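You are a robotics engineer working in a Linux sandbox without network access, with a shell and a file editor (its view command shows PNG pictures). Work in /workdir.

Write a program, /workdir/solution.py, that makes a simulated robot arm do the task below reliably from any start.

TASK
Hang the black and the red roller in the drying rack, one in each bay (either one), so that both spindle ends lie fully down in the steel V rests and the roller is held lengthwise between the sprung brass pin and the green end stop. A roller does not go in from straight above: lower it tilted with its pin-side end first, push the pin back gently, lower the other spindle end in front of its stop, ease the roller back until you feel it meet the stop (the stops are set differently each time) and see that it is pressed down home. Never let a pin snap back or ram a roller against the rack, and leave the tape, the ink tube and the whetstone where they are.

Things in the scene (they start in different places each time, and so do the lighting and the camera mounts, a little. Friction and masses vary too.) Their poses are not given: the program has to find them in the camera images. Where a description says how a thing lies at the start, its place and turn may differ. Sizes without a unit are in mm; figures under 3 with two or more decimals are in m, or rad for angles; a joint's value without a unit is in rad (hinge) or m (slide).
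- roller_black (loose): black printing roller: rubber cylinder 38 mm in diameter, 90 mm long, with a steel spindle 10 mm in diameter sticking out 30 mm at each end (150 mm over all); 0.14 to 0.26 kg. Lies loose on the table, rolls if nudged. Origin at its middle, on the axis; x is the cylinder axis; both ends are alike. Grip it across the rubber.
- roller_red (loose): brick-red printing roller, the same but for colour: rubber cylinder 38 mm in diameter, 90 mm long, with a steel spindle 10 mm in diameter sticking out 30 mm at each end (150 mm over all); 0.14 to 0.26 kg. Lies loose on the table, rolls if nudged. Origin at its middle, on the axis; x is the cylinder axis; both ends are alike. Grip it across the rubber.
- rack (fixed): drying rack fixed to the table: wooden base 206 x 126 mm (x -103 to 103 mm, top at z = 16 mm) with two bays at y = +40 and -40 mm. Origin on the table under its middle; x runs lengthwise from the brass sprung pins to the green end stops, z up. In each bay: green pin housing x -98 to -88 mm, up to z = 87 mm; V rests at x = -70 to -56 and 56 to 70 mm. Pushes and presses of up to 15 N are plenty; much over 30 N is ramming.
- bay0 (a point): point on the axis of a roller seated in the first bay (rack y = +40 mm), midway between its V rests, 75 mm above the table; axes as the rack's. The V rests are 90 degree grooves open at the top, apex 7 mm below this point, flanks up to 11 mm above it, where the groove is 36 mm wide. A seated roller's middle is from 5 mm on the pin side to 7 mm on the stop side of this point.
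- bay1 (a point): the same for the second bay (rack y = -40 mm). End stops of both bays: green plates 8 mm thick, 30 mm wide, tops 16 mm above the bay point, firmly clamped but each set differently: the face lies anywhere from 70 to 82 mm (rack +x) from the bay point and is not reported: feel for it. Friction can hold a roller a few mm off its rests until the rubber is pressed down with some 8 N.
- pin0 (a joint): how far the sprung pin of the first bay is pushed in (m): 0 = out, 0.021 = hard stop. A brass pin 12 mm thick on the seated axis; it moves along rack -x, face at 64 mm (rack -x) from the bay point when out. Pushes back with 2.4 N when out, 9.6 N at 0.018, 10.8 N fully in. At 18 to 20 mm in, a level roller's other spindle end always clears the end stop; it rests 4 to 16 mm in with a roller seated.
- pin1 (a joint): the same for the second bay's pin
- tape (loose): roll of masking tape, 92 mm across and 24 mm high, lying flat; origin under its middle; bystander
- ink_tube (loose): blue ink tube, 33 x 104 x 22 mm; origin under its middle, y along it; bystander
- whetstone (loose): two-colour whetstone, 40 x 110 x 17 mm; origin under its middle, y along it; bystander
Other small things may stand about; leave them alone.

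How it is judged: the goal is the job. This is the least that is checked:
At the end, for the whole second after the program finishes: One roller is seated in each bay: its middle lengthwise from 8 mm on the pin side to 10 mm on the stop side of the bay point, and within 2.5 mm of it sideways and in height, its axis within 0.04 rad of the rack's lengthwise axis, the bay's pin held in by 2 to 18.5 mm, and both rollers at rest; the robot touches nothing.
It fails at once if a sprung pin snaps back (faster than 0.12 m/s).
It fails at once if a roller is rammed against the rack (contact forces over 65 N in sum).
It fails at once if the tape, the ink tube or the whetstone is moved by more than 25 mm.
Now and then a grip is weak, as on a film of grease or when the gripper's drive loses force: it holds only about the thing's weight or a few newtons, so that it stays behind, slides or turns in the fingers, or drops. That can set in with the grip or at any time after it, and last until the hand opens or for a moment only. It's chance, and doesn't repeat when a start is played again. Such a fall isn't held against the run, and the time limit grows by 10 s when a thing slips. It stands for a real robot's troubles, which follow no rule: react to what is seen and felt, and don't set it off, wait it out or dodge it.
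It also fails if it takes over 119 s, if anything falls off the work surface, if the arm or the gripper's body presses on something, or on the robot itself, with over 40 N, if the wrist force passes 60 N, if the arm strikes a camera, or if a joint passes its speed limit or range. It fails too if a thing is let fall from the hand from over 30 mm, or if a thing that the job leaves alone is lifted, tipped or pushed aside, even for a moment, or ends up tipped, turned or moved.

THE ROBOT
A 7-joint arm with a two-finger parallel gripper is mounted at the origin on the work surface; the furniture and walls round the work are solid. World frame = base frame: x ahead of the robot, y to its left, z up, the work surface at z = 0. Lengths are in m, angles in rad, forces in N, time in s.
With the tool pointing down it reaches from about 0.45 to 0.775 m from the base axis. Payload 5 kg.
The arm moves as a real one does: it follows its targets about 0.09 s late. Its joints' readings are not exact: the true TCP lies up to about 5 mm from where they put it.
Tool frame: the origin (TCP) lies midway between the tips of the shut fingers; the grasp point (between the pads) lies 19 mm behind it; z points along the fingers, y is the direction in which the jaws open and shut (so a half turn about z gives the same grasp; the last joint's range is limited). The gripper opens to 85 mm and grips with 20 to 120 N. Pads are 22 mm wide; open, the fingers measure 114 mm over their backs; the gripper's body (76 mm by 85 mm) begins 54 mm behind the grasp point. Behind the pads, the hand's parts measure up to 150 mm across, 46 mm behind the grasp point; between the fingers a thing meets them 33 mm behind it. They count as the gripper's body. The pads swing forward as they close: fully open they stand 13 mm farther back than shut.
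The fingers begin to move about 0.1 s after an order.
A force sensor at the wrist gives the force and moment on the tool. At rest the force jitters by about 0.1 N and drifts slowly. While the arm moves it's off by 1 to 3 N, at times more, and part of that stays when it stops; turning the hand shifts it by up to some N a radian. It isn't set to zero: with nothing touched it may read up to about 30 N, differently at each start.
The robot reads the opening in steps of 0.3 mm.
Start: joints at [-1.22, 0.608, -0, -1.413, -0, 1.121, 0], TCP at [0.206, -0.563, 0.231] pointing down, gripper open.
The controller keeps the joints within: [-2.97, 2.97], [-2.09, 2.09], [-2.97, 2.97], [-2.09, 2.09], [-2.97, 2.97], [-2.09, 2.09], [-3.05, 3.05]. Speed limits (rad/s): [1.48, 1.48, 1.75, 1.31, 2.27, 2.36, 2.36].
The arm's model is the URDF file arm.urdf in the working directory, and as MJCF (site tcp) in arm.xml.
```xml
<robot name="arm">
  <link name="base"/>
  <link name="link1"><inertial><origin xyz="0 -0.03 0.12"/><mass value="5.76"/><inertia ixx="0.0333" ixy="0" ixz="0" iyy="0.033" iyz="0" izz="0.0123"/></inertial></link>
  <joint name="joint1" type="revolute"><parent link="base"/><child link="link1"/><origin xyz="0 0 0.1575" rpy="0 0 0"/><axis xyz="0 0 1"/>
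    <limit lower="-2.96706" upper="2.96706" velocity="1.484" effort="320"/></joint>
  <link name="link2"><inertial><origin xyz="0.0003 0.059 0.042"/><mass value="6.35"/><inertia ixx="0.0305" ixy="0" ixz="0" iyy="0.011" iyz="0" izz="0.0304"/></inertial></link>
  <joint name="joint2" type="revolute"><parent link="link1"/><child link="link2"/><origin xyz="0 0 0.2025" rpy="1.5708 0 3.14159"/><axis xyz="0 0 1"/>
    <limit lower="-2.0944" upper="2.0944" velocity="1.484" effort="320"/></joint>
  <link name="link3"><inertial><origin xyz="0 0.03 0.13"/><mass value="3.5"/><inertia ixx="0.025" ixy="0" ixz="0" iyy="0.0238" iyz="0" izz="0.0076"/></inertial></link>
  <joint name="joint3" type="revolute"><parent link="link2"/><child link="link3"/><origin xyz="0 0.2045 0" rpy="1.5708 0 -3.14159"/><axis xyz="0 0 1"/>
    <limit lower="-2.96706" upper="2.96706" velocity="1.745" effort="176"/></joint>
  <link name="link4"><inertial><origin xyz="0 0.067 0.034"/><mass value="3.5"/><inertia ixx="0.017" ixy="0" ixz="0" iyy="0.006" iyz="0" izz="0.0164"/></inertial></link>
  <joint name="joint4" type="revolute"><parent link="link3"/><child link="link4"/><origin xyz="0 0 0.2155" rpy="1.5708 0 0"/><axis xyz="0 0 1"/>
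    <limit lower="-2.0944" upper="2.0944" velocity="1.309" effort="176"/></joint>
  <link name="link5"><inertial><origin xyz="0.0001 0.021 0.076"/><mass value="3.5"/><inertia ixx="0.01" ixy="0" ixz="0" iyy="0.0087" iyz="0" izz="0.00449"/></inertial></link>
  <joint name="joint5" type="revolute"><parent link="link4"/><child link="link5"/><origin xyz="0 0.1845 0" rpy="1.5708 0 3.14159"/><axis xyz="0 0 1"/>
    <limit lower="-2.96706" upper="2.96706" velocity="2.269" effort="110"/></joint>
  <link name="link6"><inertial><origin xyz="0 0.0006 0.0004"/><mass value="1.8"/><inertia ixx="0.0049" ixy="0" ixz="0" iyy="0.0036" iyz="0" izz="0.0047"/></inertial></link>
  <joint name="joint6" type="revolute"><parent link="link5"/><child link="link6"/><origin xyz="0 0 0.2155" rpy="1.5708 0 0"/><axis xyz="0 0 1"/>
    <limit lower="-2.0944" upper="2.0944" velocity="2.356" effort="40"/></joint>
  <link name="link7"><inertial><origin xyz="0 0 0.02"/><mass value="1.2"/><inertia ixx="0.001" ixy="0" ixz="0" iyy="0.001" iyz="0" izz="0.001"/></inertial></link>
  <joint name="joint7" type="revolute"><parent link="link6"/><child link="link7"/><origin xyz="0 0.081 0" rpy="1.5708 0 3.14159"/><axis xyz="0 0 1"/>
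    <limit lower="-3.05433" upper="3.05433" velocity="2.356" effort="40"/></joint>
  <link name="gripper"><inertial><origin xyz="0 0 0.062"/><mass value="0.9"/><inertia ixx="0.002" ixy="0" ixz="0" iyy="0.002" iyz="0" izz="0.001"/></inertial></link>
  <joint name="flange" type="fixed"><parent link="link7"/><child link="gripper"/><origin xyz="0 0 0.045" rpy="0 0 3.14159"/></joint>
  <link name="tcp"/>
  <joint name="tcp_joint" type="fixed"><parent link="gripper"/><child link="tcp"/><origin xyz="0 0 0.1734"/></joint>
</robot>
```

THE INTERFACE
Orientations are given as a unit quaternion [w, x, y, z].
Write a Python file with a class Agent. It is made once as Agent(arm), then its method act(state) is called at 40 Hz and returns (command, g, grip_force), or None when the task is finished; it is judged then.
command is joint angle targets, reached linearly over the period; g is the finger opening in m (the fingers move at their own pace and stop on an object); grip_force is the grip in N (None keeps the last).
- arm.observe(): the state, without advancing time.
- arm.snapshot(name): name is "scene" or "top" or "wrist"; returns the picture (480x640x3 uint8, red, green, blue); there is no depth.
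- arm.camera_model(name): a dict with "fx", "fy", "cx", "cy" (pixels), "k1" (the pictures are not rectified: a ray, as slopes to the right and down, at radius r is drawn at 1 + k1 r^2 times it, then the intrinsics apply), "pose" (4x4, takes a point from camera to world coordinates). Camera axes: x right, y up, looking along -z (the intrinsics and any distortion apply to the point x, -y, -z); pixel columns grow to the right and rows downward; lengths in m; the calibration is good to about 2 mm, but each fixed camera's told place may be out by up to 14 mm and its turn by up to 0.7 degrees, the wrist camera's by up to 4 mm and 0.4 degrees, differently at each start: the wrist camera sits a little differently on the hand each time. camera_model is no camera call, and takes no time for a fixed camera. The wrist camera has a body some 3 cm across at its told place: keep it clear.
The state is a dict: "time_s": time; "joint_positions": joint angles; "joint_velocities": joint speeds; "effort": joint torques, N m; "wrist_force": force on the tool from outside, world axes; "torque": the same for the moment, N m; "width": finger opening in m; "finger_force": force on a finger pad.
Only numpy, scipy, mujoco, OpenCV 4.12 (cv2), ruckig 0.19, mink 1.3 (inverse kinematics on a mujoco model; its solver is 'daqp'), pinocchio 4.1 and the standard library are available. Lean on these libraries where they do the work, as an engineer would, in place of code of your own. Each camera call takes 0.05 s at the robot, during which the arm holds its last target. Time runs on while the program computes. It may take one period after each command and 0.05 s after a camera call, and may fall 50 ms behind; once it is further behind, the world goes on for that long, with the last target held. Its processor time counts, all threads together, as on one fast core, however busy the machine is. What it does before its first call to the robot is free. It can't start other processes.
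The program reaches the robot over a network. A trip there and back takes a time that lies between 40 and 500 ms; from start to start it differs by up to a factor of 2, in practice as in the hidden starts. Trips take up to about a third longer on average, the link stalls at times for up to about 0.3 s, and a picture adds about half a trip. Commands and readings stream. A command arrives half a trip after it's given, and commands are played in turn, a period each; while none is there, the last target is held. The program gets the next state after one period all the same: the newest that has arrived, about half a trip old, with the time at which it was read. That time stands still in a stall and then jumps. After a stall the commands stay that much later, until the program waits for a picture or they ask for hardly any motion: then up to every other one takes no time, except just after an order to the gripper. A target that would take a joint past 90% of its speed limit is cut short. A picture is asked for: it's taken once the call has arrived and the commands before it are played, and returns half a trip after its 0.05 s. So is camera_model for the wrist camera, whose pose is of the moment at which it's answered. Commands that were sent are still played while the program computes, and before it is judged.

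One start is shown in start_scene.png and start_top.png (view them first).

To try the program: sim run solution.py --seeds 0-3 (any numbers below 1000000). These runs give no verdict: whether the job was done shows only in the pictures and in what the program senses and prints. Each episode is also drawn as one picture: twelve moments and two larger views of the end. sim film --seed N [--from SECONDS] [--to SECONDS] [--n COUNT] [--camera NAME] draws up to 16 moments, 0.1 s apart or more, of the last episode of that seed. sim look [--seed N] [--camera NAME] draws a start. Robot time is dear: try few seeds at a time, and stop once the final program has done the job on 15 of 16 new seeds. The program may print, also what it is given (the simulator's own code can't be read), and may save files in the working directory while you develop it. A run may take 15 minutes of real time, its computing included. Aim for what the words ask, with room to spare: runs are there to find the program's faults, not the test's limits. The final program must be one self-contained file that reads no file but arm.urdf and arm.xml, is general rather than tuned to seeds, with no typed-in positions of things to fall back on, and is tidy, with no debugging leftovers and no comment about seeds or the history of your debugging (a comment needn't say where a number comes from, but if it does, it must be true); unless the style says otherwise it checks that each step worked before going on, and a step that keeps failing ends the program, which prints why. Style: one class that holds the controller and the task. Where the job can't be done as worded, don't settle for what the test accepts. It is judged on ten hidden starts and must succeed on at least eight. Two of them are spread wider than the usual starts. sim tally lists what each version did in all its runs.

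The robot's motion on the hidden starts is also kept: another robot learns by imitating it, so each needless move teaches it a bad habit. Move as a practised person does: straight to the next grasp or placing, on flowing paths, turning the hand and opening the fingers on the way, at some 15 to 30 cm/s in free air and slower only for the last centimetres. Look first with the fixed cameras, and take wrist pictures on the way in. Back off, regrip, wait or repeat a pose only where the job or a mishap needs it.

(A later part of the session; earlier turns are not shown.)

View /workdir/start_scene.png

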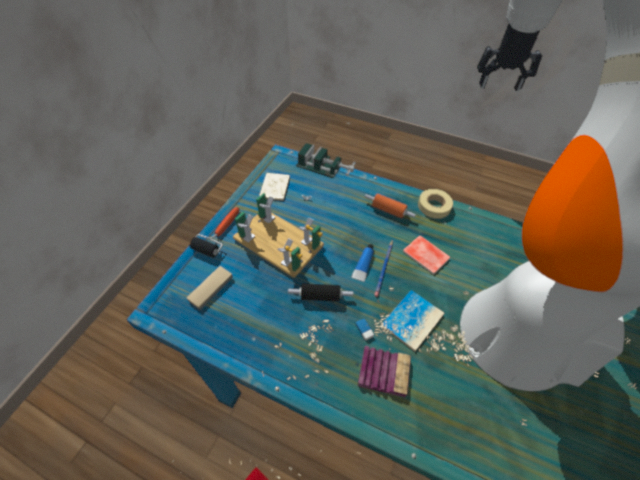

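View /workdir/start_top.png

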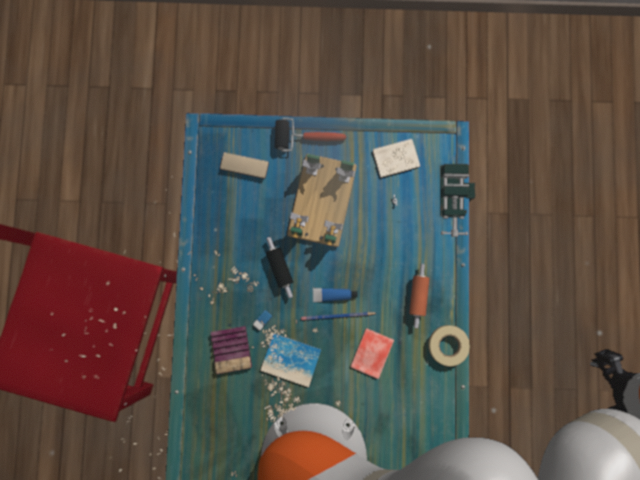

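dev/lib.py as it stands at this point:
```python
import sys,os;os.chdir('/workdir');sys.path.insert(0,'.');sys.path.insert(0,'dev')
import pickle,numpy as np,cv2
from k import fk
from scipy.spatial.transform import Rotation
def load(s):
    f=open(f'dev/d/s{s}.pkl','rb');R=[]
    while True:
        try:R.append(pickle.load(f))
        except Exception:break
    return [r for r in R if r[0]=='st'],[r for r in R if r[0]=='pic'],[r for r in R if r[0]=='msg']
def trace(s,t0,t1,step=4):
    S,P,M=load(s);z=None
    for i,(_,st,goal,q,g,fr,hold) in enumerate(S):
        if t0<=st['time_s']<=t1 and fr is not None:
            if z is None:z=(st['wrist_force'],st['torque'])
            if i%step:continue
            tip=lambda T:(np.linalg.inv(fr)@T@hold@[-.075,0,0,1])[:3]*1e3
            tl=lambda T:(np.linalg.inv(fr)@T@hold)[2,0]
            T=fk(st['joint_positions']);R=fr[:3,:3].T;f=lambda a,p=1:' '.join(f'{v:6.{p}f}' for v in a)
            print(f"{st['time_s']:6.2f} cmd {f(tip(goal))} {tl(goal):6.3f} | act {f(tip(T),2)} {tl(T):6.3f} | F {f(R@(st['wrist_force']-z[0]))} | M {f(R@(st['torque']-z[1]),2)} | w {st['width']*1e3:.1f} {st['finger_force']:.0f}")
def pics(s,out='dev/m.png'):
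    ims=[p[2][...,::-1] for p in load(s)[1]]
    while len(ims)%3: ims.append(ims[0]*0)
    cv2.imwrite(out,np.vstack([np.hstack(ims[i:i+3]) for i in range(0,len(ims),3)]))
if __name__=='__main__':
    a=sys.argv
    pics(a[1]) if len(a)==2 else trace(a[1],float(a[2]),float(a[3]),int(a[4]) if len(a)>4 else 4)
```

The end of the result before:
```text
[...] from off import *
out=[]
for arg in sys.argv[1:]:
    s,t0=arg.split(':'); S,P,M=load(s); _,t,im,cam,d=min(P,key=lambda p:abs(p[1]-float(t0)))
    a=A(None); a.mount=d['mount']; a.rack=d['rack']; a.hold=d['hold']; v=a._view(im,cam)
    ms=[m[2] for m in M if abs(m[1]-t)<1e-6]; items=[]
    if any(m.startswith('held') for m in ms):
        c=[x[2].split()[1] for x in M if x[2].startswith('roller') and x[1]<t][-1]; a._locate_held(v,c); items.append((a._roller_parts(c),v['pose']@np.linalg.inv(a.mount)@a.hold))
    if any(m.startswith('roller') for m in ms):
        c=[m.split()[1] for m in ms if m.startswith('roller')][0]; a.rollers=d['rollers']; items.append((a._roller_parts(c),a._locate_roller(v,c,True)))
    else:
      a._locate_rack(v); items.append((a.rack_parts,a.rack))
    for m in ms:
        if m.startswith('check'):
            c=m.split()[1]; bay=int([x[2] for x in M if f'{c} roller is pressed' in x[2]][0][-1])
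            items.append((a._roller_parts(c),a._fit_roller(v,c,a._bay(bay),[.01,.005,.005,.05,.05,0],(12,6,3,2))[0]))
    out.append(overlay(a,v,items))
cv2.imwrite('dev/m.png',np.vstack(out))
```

```bash
cd /workdir && cp solution.py dev/v_before26.py && python3 dev/lib.py 26 && python3 - <<'P'
import sys;sys.path.insert(0,'dev')
from lib import *
S,P,M=load(26)
for r in S[::3]:
    st=r[1]
    if st['time_s']>3.5:
        T=fk(st['joint_positions']);print(f"{st['time_s']:.2f}",(r[2][:3,3]*1e3).round(1),(T[:3,3]*1e3).round(1),st['wrist_force'].round(1),st['torque'].round(2),round(st['width']*1e3,1),round(st['finger_force']))
P
sim film --seed 26 --from 4 --to 10.8 --n 16 --camera wrist
```

View /workdir/pics/film_36_26.png

```text
3.52 [ 382.2 -227.7   87.4] [ 366.1 -218.7  123.8] [ 6.4 -2.  -6.1] [-0.03 -0.26  0.09] 58.1 0
3.59 [ 382.2 -227.7   72.5] [ 372.8 -222.5  118.5] [ 6.6 -2.8 -4.7] [-0.06 -0.31  0.11] 58.1 0
3.67 [ 382.2 -227.7   57.6] [ 378.4 -225.6  110.4] [ 5.8 -2.9 -5.1] [-0.07 -0.35  0.1 ] 58.1 0
3.74 [ 382.2 -227.7   42.7] [ 381.4 -227.3   99.1] [ 6.5 -2.9 -7.3] [-0.08 -0.34  0.08] 58.1 0
3.80 [ 382.2 -227.7   28.1] [ 382.1 -227.7   88.7] [ 6.8 -2.7 -5. ] [-0.06 -0.31  0.11] 58.1 0
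3.88 [ 382.2 -227.7   16. ] [ 382.3 -227.8   72.5] [ 5.  -2.4 -4.5] [-0.04 -0.3   0.08] 58.1 0
3.97 [ 382.2 -227.7    8.5] [ 382.3 -227.8   56. ] [ 6.5 -2.6 -6.7] [-0.05 -0.3   0.08] 58.1 0
4.03 [ 382.2 -227.7    5.6] [ 382.3 -227.8   42.7] [ 7.3 -3.2 -6.8] [-0.05 -0.3   0.09] 58.1 0
4.11 [ 382.2 -227.7    5.2] [ 382.2 -227.8   28.6] [ 5.9 -2.8 -8.7] [-0.05 -0.32  0.08] 58.1 0
4.18 [ 382.2 -227.7    5.2] [ 382.1 -227.7   17.5] [ 6.  -1.8 -6.8] [-0.04 -0.29  0.07] 58.1 0
4.27 [ 382.2 -227.7    5.2] [ 382.  -227.6    9.3] [ 6.6 -2.9 -7.4] [-0.04 -0.3   0.09] 58.1 0
4.34 [ 382.2 -227.7    5.2] [ 382.  -227.6    6.1] [ 5.7 -2.9 -5.9] [-0.04 -0.28  0.1 ] 58.1 0
4.41 [ 382.2 -227.7    5.2] [ 382.1 -227.7    5.3] [ 5.8 -2.7 -5.5] [-0.04 -0.29  0.09] 58.1 0
4.49 [ 382.2 -227.7    5.2] [ 382.1 -227.7    5.2] [ 5.8 -2.7 -5.6] [-0.05 -0.28  0.1 ] 51.0 0
4.56 [ 382.2 -227.7    5.2] [ 382.2 -227.7    5.2] [ 6.  -2.7 -5.5] [-0.05 -0.28  0.09] 41.1 0
4.64 [ 382.2 -227.7    5.3] [ 382.2 -227.7    5.4] [ 2.3 -0.5 15. ] [0.41 0.46 0.11] 36.0 68
4.72 [ 382.2 -227.7    7. ] [ 382.2 -227.8    5.4] [ 2.4 -0.5 14.4] [0.41 0.43 0.11] 36.0 68
4.78 [ 382.2 -227.7   12.5] [ 382.2 -227.7    5.4] [ 2.3 -0.5 14.3] [0.39 0.43 0.11] 36.0 68
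4.85 [ 382.2 -227.7   22.9] [ 382.2 -227.8    5.5] [ 2.4 -0.4 14.3] [0.41 0.43 0.1 ] 36.0 68
4.94 [ 382.2 -227.7   37.7] [ 382.2 -227.7    5.7] [ 5.7 -2.8 -8. ] [-0.04 -0.27  0.1 ] 36.0 70
5.02 [ 382.3 -227.6   55.4] [ 382.1 -227.6    7.6] [ 6.1 -3.2 -9.8] [-0.05 -0.3   0.09] 36.0 70
5.09 [ 383.4 -226.3   73.8] [ 382.  -227.6   13.3] [  6.1  -3.4 -10.5] [-0.04 -0.29  0.09] 36.0 70
5.17 [ 386.9 -221.7   92.2] [ 381.9 -227.6   23.6] [  6.9  -1.3 -10.3] [-0.04 -0.29  0.08] 36.0 70
5.24 [ 393.5 -213.3  108.9] [ 382.1 -227.7   38.3] [ 6.3 -2.5 -9. ] [-0.06 -0.29  0.09] 36.0 70
5.31 [ 402.9 -201.2  121.8] [ 382.3 -227.6   53.5] [ 5.9 -3.3 -7.4] [-0.09 -0.27  0.11] 36.0 70
5.39 [ 414.  -187.1  130. ] [ 383.7 -225.8   73.8] [ 5.7 -5.  -7.3] [-0.13 -0.22  0.1 ] 36.0 70
5.47 [ 425.4 -172.5  133.9] [ 387.5 -221.2   91.9] [ 5.2 -5.4 -4.9] [-0.15 -0.19  0.1 ] 36.0 70
5.54 [ 436.9 -157.9  135.4] [ 394.2 -212.9  108.2] [ 4.4 -5.  -3.2] [-0.14 -0.19  0.1 ] 36.0 70
5.62 [ 448.3 -143.3  136.5] [ 403.5 -201.1  120.9] [ 6.5 -4.7 -6.2] [-0.08 -0.24  0.13] 36.0 70
5.67 [ 459.7 -128.7  137.6] [ 411.9 -190.4  127.7] [ 4.3 -4.8 -6.5] [-0.05 -0.28  0.13] 36.0 70
5.77 [ 471.1 -114.1  138.7] [ 425.7 -172.7  133.3] [ 7.2 -2.7 -8. ] [-0.01 -0.29  0.15] 36.0 70
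5.83 [482.6 -99.5 139.9] [ 434.5 -161.3  134.9] [ 6.9 -5.  -8.6] [ 0.   -0.3   0.15] 36.0 70
5.91 [494.  -84.9 141. ] [ 447.1 -145.   136.3] [ 6.8 -2.  -6.4] [ 0.02 -0.29  0.14] 36.0 70
5.98 [505.4 -70.3 142.1] [ 458.5 -130.5  137.5] [ 5.3 -2.  -7.8] [ 0.02 -0.28  0.17] 36.0 70
6.07 [516.8 -55.7 143.2] [ 471.2 -114.2  138.7] [  5.   -4.6 -10.2] [ 0.04 -0.28  0.18] 36.0 70
6.14 [527.5 -42.  144.3] [482.6 -99.6 139.8] [  5.9  -2.4 -10.3] [ 0.04 -0.28  0.2 ] 36.0 70
6.22 [536.1 -31.1 145.1] [494.  -85.  140.9] [ 4.6 -2.4 -7.4] [ 0.05 -0.27  0.19] 37.1 29
6.29 [541.7 -24.  145.7] [505.4 -70.4 142.1] [ 4.5 -2.6 -6.9] [ 0.07 -0.27  0.2 ] 37.4 15
6.37 [544.3 -20.6 145.9] [516.7 -55.9 143.2] [ 8.3 -2.2 -7.1] [ 0.09 -0.28  0.22] 35.7 72
6.44 [544.8 -19.9 146. ] [527.2 -42.5 144.2] [ 8.  -0.6 -6.7] [ 0.15 -0.3   0.22] 35.7 72
6.50 [544.9 -19.9 146. ] [534.  -33.7 144.9] [ 7.3 -0.5 -5.5] [ 0.19 -0.33  0.22] 35.7 72
6.95 [544.8 -20.  146. ] [544.8 -19.8 145.9] [ 5.9 -2.8 -7.9] [ 0.09 -0.27  0.23] 35.7 72
7.03 [543.7 -21.4 145.9] [544.8 -19.9 145.9] [ 5.8 -2.8 -8. ] [ 0.1  -0.26  0.23] 35.7 72
7.09 [540.1 -25.9 145.7] [544.8 -19.8 145.9] [ 5.9 -2.8 -7.9] [ 0.09 -0.26  0.23] 35.7 72
7.17 [533.6 -34.3 145.3] [544.8 -19.9 145.9] [ 6.  -2.8 -8. ] [ 0.1  -0.27  0.23] 35.7 72
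7.25 [524.1 -46.4 144.8] [544.4 -20.3 145.9] [ 6.3 -2.  -8.2] [ 0.15 -0.3   0.23] 35.7 72
7.32 [513.  -60.5 144.1] [542.9 -22.1 145.8] [ 6.6 -2.2 -8.9] [ 0.18 -0.33  0.24] 35.7 72
7.40 [501.6 -75.1 143.4] [538.4 -28.  145.5] [ 6.3 -1.1 -7.3] [ 0.21 -0.33  0.22] 35.7 72
7.47 [490.2 -89.7 142.7] [532.1 -36.  145.1] [ 6.7 -0.8 -7.2] [ 0.19 -0.33  0.22] 35.7 72
7.55 [ 478.8 -104.3  142. ] [523.1 -47.7 144.6] [ 6.9 -3.1 -8.6] [ 0.19 -0.35  0.23] 35.7 72
7.62 [ 467.3 -118.9  141.3] [512.9 -60.8 144. ] [ 4.7 -3.8 -6.9] [ 0.1  -0.29  0.22] 35.7 72
7.70 [ 455.9 -133.5  140.6] [501.6 -75.3 143.3] [ 6.9 -1.1 -7.8] [ 0.06 -0.27  0.19] 35.7 72
7.78 [ 444.5 -148.1  140. ] [490.2 -89.8 142.7] [ 6.3 -1.8 -9.3] [ 0.04 -0.28  0.2 ] 35.7 72
7.85 [ 433.1 -162.7  139.3] [ 478.8 -104.4  142. ] [ 7.2 -0.1 -8.5] [ 0.04 -0.27  0.18] 35.7 72
7.90 [ 421.6 -177.3  138.6] [ 471.2 -114.2  141.5] [ 6.5 -1.7 -9.6] [ 0.04 -0.29  0.18] 35.7 72
7.99 [ 410.2 -191.9  137.9] [ 457.2 -132.   140.7] [  6.6  -2.2 -11.5] [ 0.01 -0.29  0.16] 35.7 72
8.07 [ 399.5 -205.6  137.2] [ 444.5 -148.3  139.9] [ 8.1 -1.9 -6.8] [ 0.01 -0.29  0.15] 35.7 72
8.15 [ 390.9 -216.6  136.7] [ 433.1 -162.9  139.2] [ 6.9 -2.9 -8.4] [ 0.   -0.29  0.15] 35.7 72
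8.22 [ 385.4 -223.7  135.4] [ 421.7 -177.5  138.5] [ 5.  -3.4 -6.9] [-0.01 -0.28  0.13] 35.7 72
8.30 [ 382.8 -227.   131.1] [ 410.4 -191.9  137.9] [ 6.4 -4.3 -6.7] [-0.05 -0.27  0.12] 35.7 72
8.38 [ 382.2 -227.7  122.3] [ 399.8 -205.3  137.2] [ 4.3 -1.3 -8.5] [-0.11 -0.24  0.11] 35.7 72
8.45 [ 382.2 -227.7  110.7] [ 391.4 -216.   136.6] [ 3.9 -2.9 -7. ] [-0.14 -0.21  0.1 ] 35.7 72
8.51 [ 382.2 -227.7   98.7] [ 386.9 -221.8  135.5] [ 4.7 -4.3 -7. ] [-0.16 -0.21  0.09] 35.7 72
8.60 [ 382.2 -227.7   88.8] [ 383.2 -226.6  130.2] [ 5.1 -3.1 -6.1] [-0.11 -0.23  0.09] 35.7 72
8.68 [ 382.2 -227.7   83.1] [ 382.5 -227.7  121.7] [ 5.1 -2.3 -6.2] [-0.06 -0.25  0.1 ] 35.7 72
8.74 [ 382.2 -227.7   81.3] [ 382.3 -227.8  111.8] [ 6.3 -3.6 -7.1] [-0.05 -0.28  0.09] 35.7 72
8.82 [ 382.2 -227.7   81.2] [ 382.2 -227.8   99. ] [ 6.5 -2.8 -9.5] [-0.05 -0.29  0.1 ] 35.7 72
8.90 [ 382.2 -227.7   80.6] [ 382.1 -227.7   89.4] [  6.2  -3.  -10. ] [-0.05 -0.28  0.09] 35.7 72
8.97 [ 382.2 -227.7   77.9] [ 382.  -227.6   83.8] [ 6.5 -2.6 -8.6] [-0.05 -0.28  0.09] 35.7 72
9.03 [ 382.2 -227.7   72.9] [ 382.  -227.6   81.9] [ 5.5 -2.7 -8.2] [-0.05 -0.27  0.11] 35.7 72
9.12 [ 382.2 -227.7   67. ] [ 382.1 -227.7   81.1] [ 5.9 -2.7 -7.4] [-0.05 -0.28  0.1 ] 35.7 72
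9.20 [ 382.2 -227.7   61.1] [ 382.2 -227.7   80.2] [ 5.9 -2.2 -6.9] [-0.04 -0.28  0.09] 35.7 72
9.28 [ 382.2 -227.7   55.1] [ 382.2 -227.8   77.4] [ 5.5 -3.4 -7.5] [-0.05 -0.27  0.09] 35.7 72
9.33 [ 382.2 -227.7   49.2] [ 382.2 -227.8   73.8] [ 5.7 -4.2 -7.8] [-0.05 -0.28  0.11] 35.7 72
9.43 [ 382.2 -227.7   43.3] [ 382.2 -227.7   66.9] [ 5.5 -3.8 -7.4] [-0.04 -0.29  0.1 ] 35.7 72
9.47 [ 382.2 -227.7   37.4] [ 382.2 -227.7   63. ] [ 5.5 -2.1 -6.2] [-0.04 -0.29  0.09] 35.7 72
9.57 [ 382.2 -227.7   31.5] [ 382.2 -227.7   55.1] [ 6.5 -2.  -7.1] [-0.04 -0.28  0.1 ] 35.7 72
9.65 [ 382.2 -227.7   26. ] [ 382.2 -227.7   49.2] [ 5.3 -2.4 -6.8] [-0.05 -0.27  0.09] 35.7 72
9.72 [ 382.2 -227.7   22.4] [ 382.1 -227.7   43.9] [ 5.2 -2.2 -7.1] [-0.05 -0.29  0.09] 35.7 72
9.80 [ 382.2 -227.7   21.1] [ 382.2 -227.7   37.3] [ 5.3 -2.2 -7.5] [-0.04 -0.29  0.09] 35.7 72
9.88 [ 382.2 -227.7   20.4] [ 382.2 -227.7   31.5] [ 5.8 -3.3 -8.2] [-0.04 -0.28  0.09] 35.7 72
9.95 [ 382.2 -227.7   19.1] [ 382.2 -227.7   26.3] [ 5.8 -3.1 -9. ] [-0.05 -0.3   0.11] 35.7 72
10.03 [ 382.2 -227.7   17.6] [ 382.1 -227.7   22.8] [ 6.3 -2.5 -8. ] [-0.04 -0.29  0.1 ] 35.7 72
10.10 [ 382.2 -227.7   16.2] [ 382.1 -227.7   21.2] [ 6.2 -3.  -7.7] [-0.05 -0.28  0.1 ] 35.7 72
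10.18 [ 382.2 -227.7   14.7] [ 382.1 -227.7   20.2] [ 6.  -3.4 -7.3] [-0.06 -0.29  0.11] 35.7 72
10.25 [ 382.2 -227.7   13.2] [ 382.2 -227.7   19. ] [ 5.9 -3.2 -8.2] [-0.05 -0.28  0.11] 35.7 72
10.32 [ 382.2 -227.7   11.7] [ 382.2 -227.7   17.6] [ 6.6 -3.3 -7.8] [-0.04 -0.29  0.1 ] 35.7 72
10.40 [ 382.2 -227.7   10.2] [ 382.1 -227.7   16.1] [ 6.  -3.8 -7.8] [-0.04 -0.28  0.09] 35.7 72
10.47 [ 382.2 -227.7    8.8] [ 382.1 -227.7   14.6] [ 6.3 -3.2 -7.2] [-0.05 -0.29  0.09] 35.7 72
10.53 [ 382.2 -227.7    7.4] [ 382.2 -227.7   13.5] [ 5.3 -2.6 -7.4] [-0.06 -0.28  0.08] 35.7 72
10.62 [ 382.2 -227.7    6.5] [ 382.1 -227.7   11.9] [ 2.7 -0.5 -0.4] [0.31 0.21 0.09] 35.7 73
picture: /workdir/pics/part_1_26.png
```

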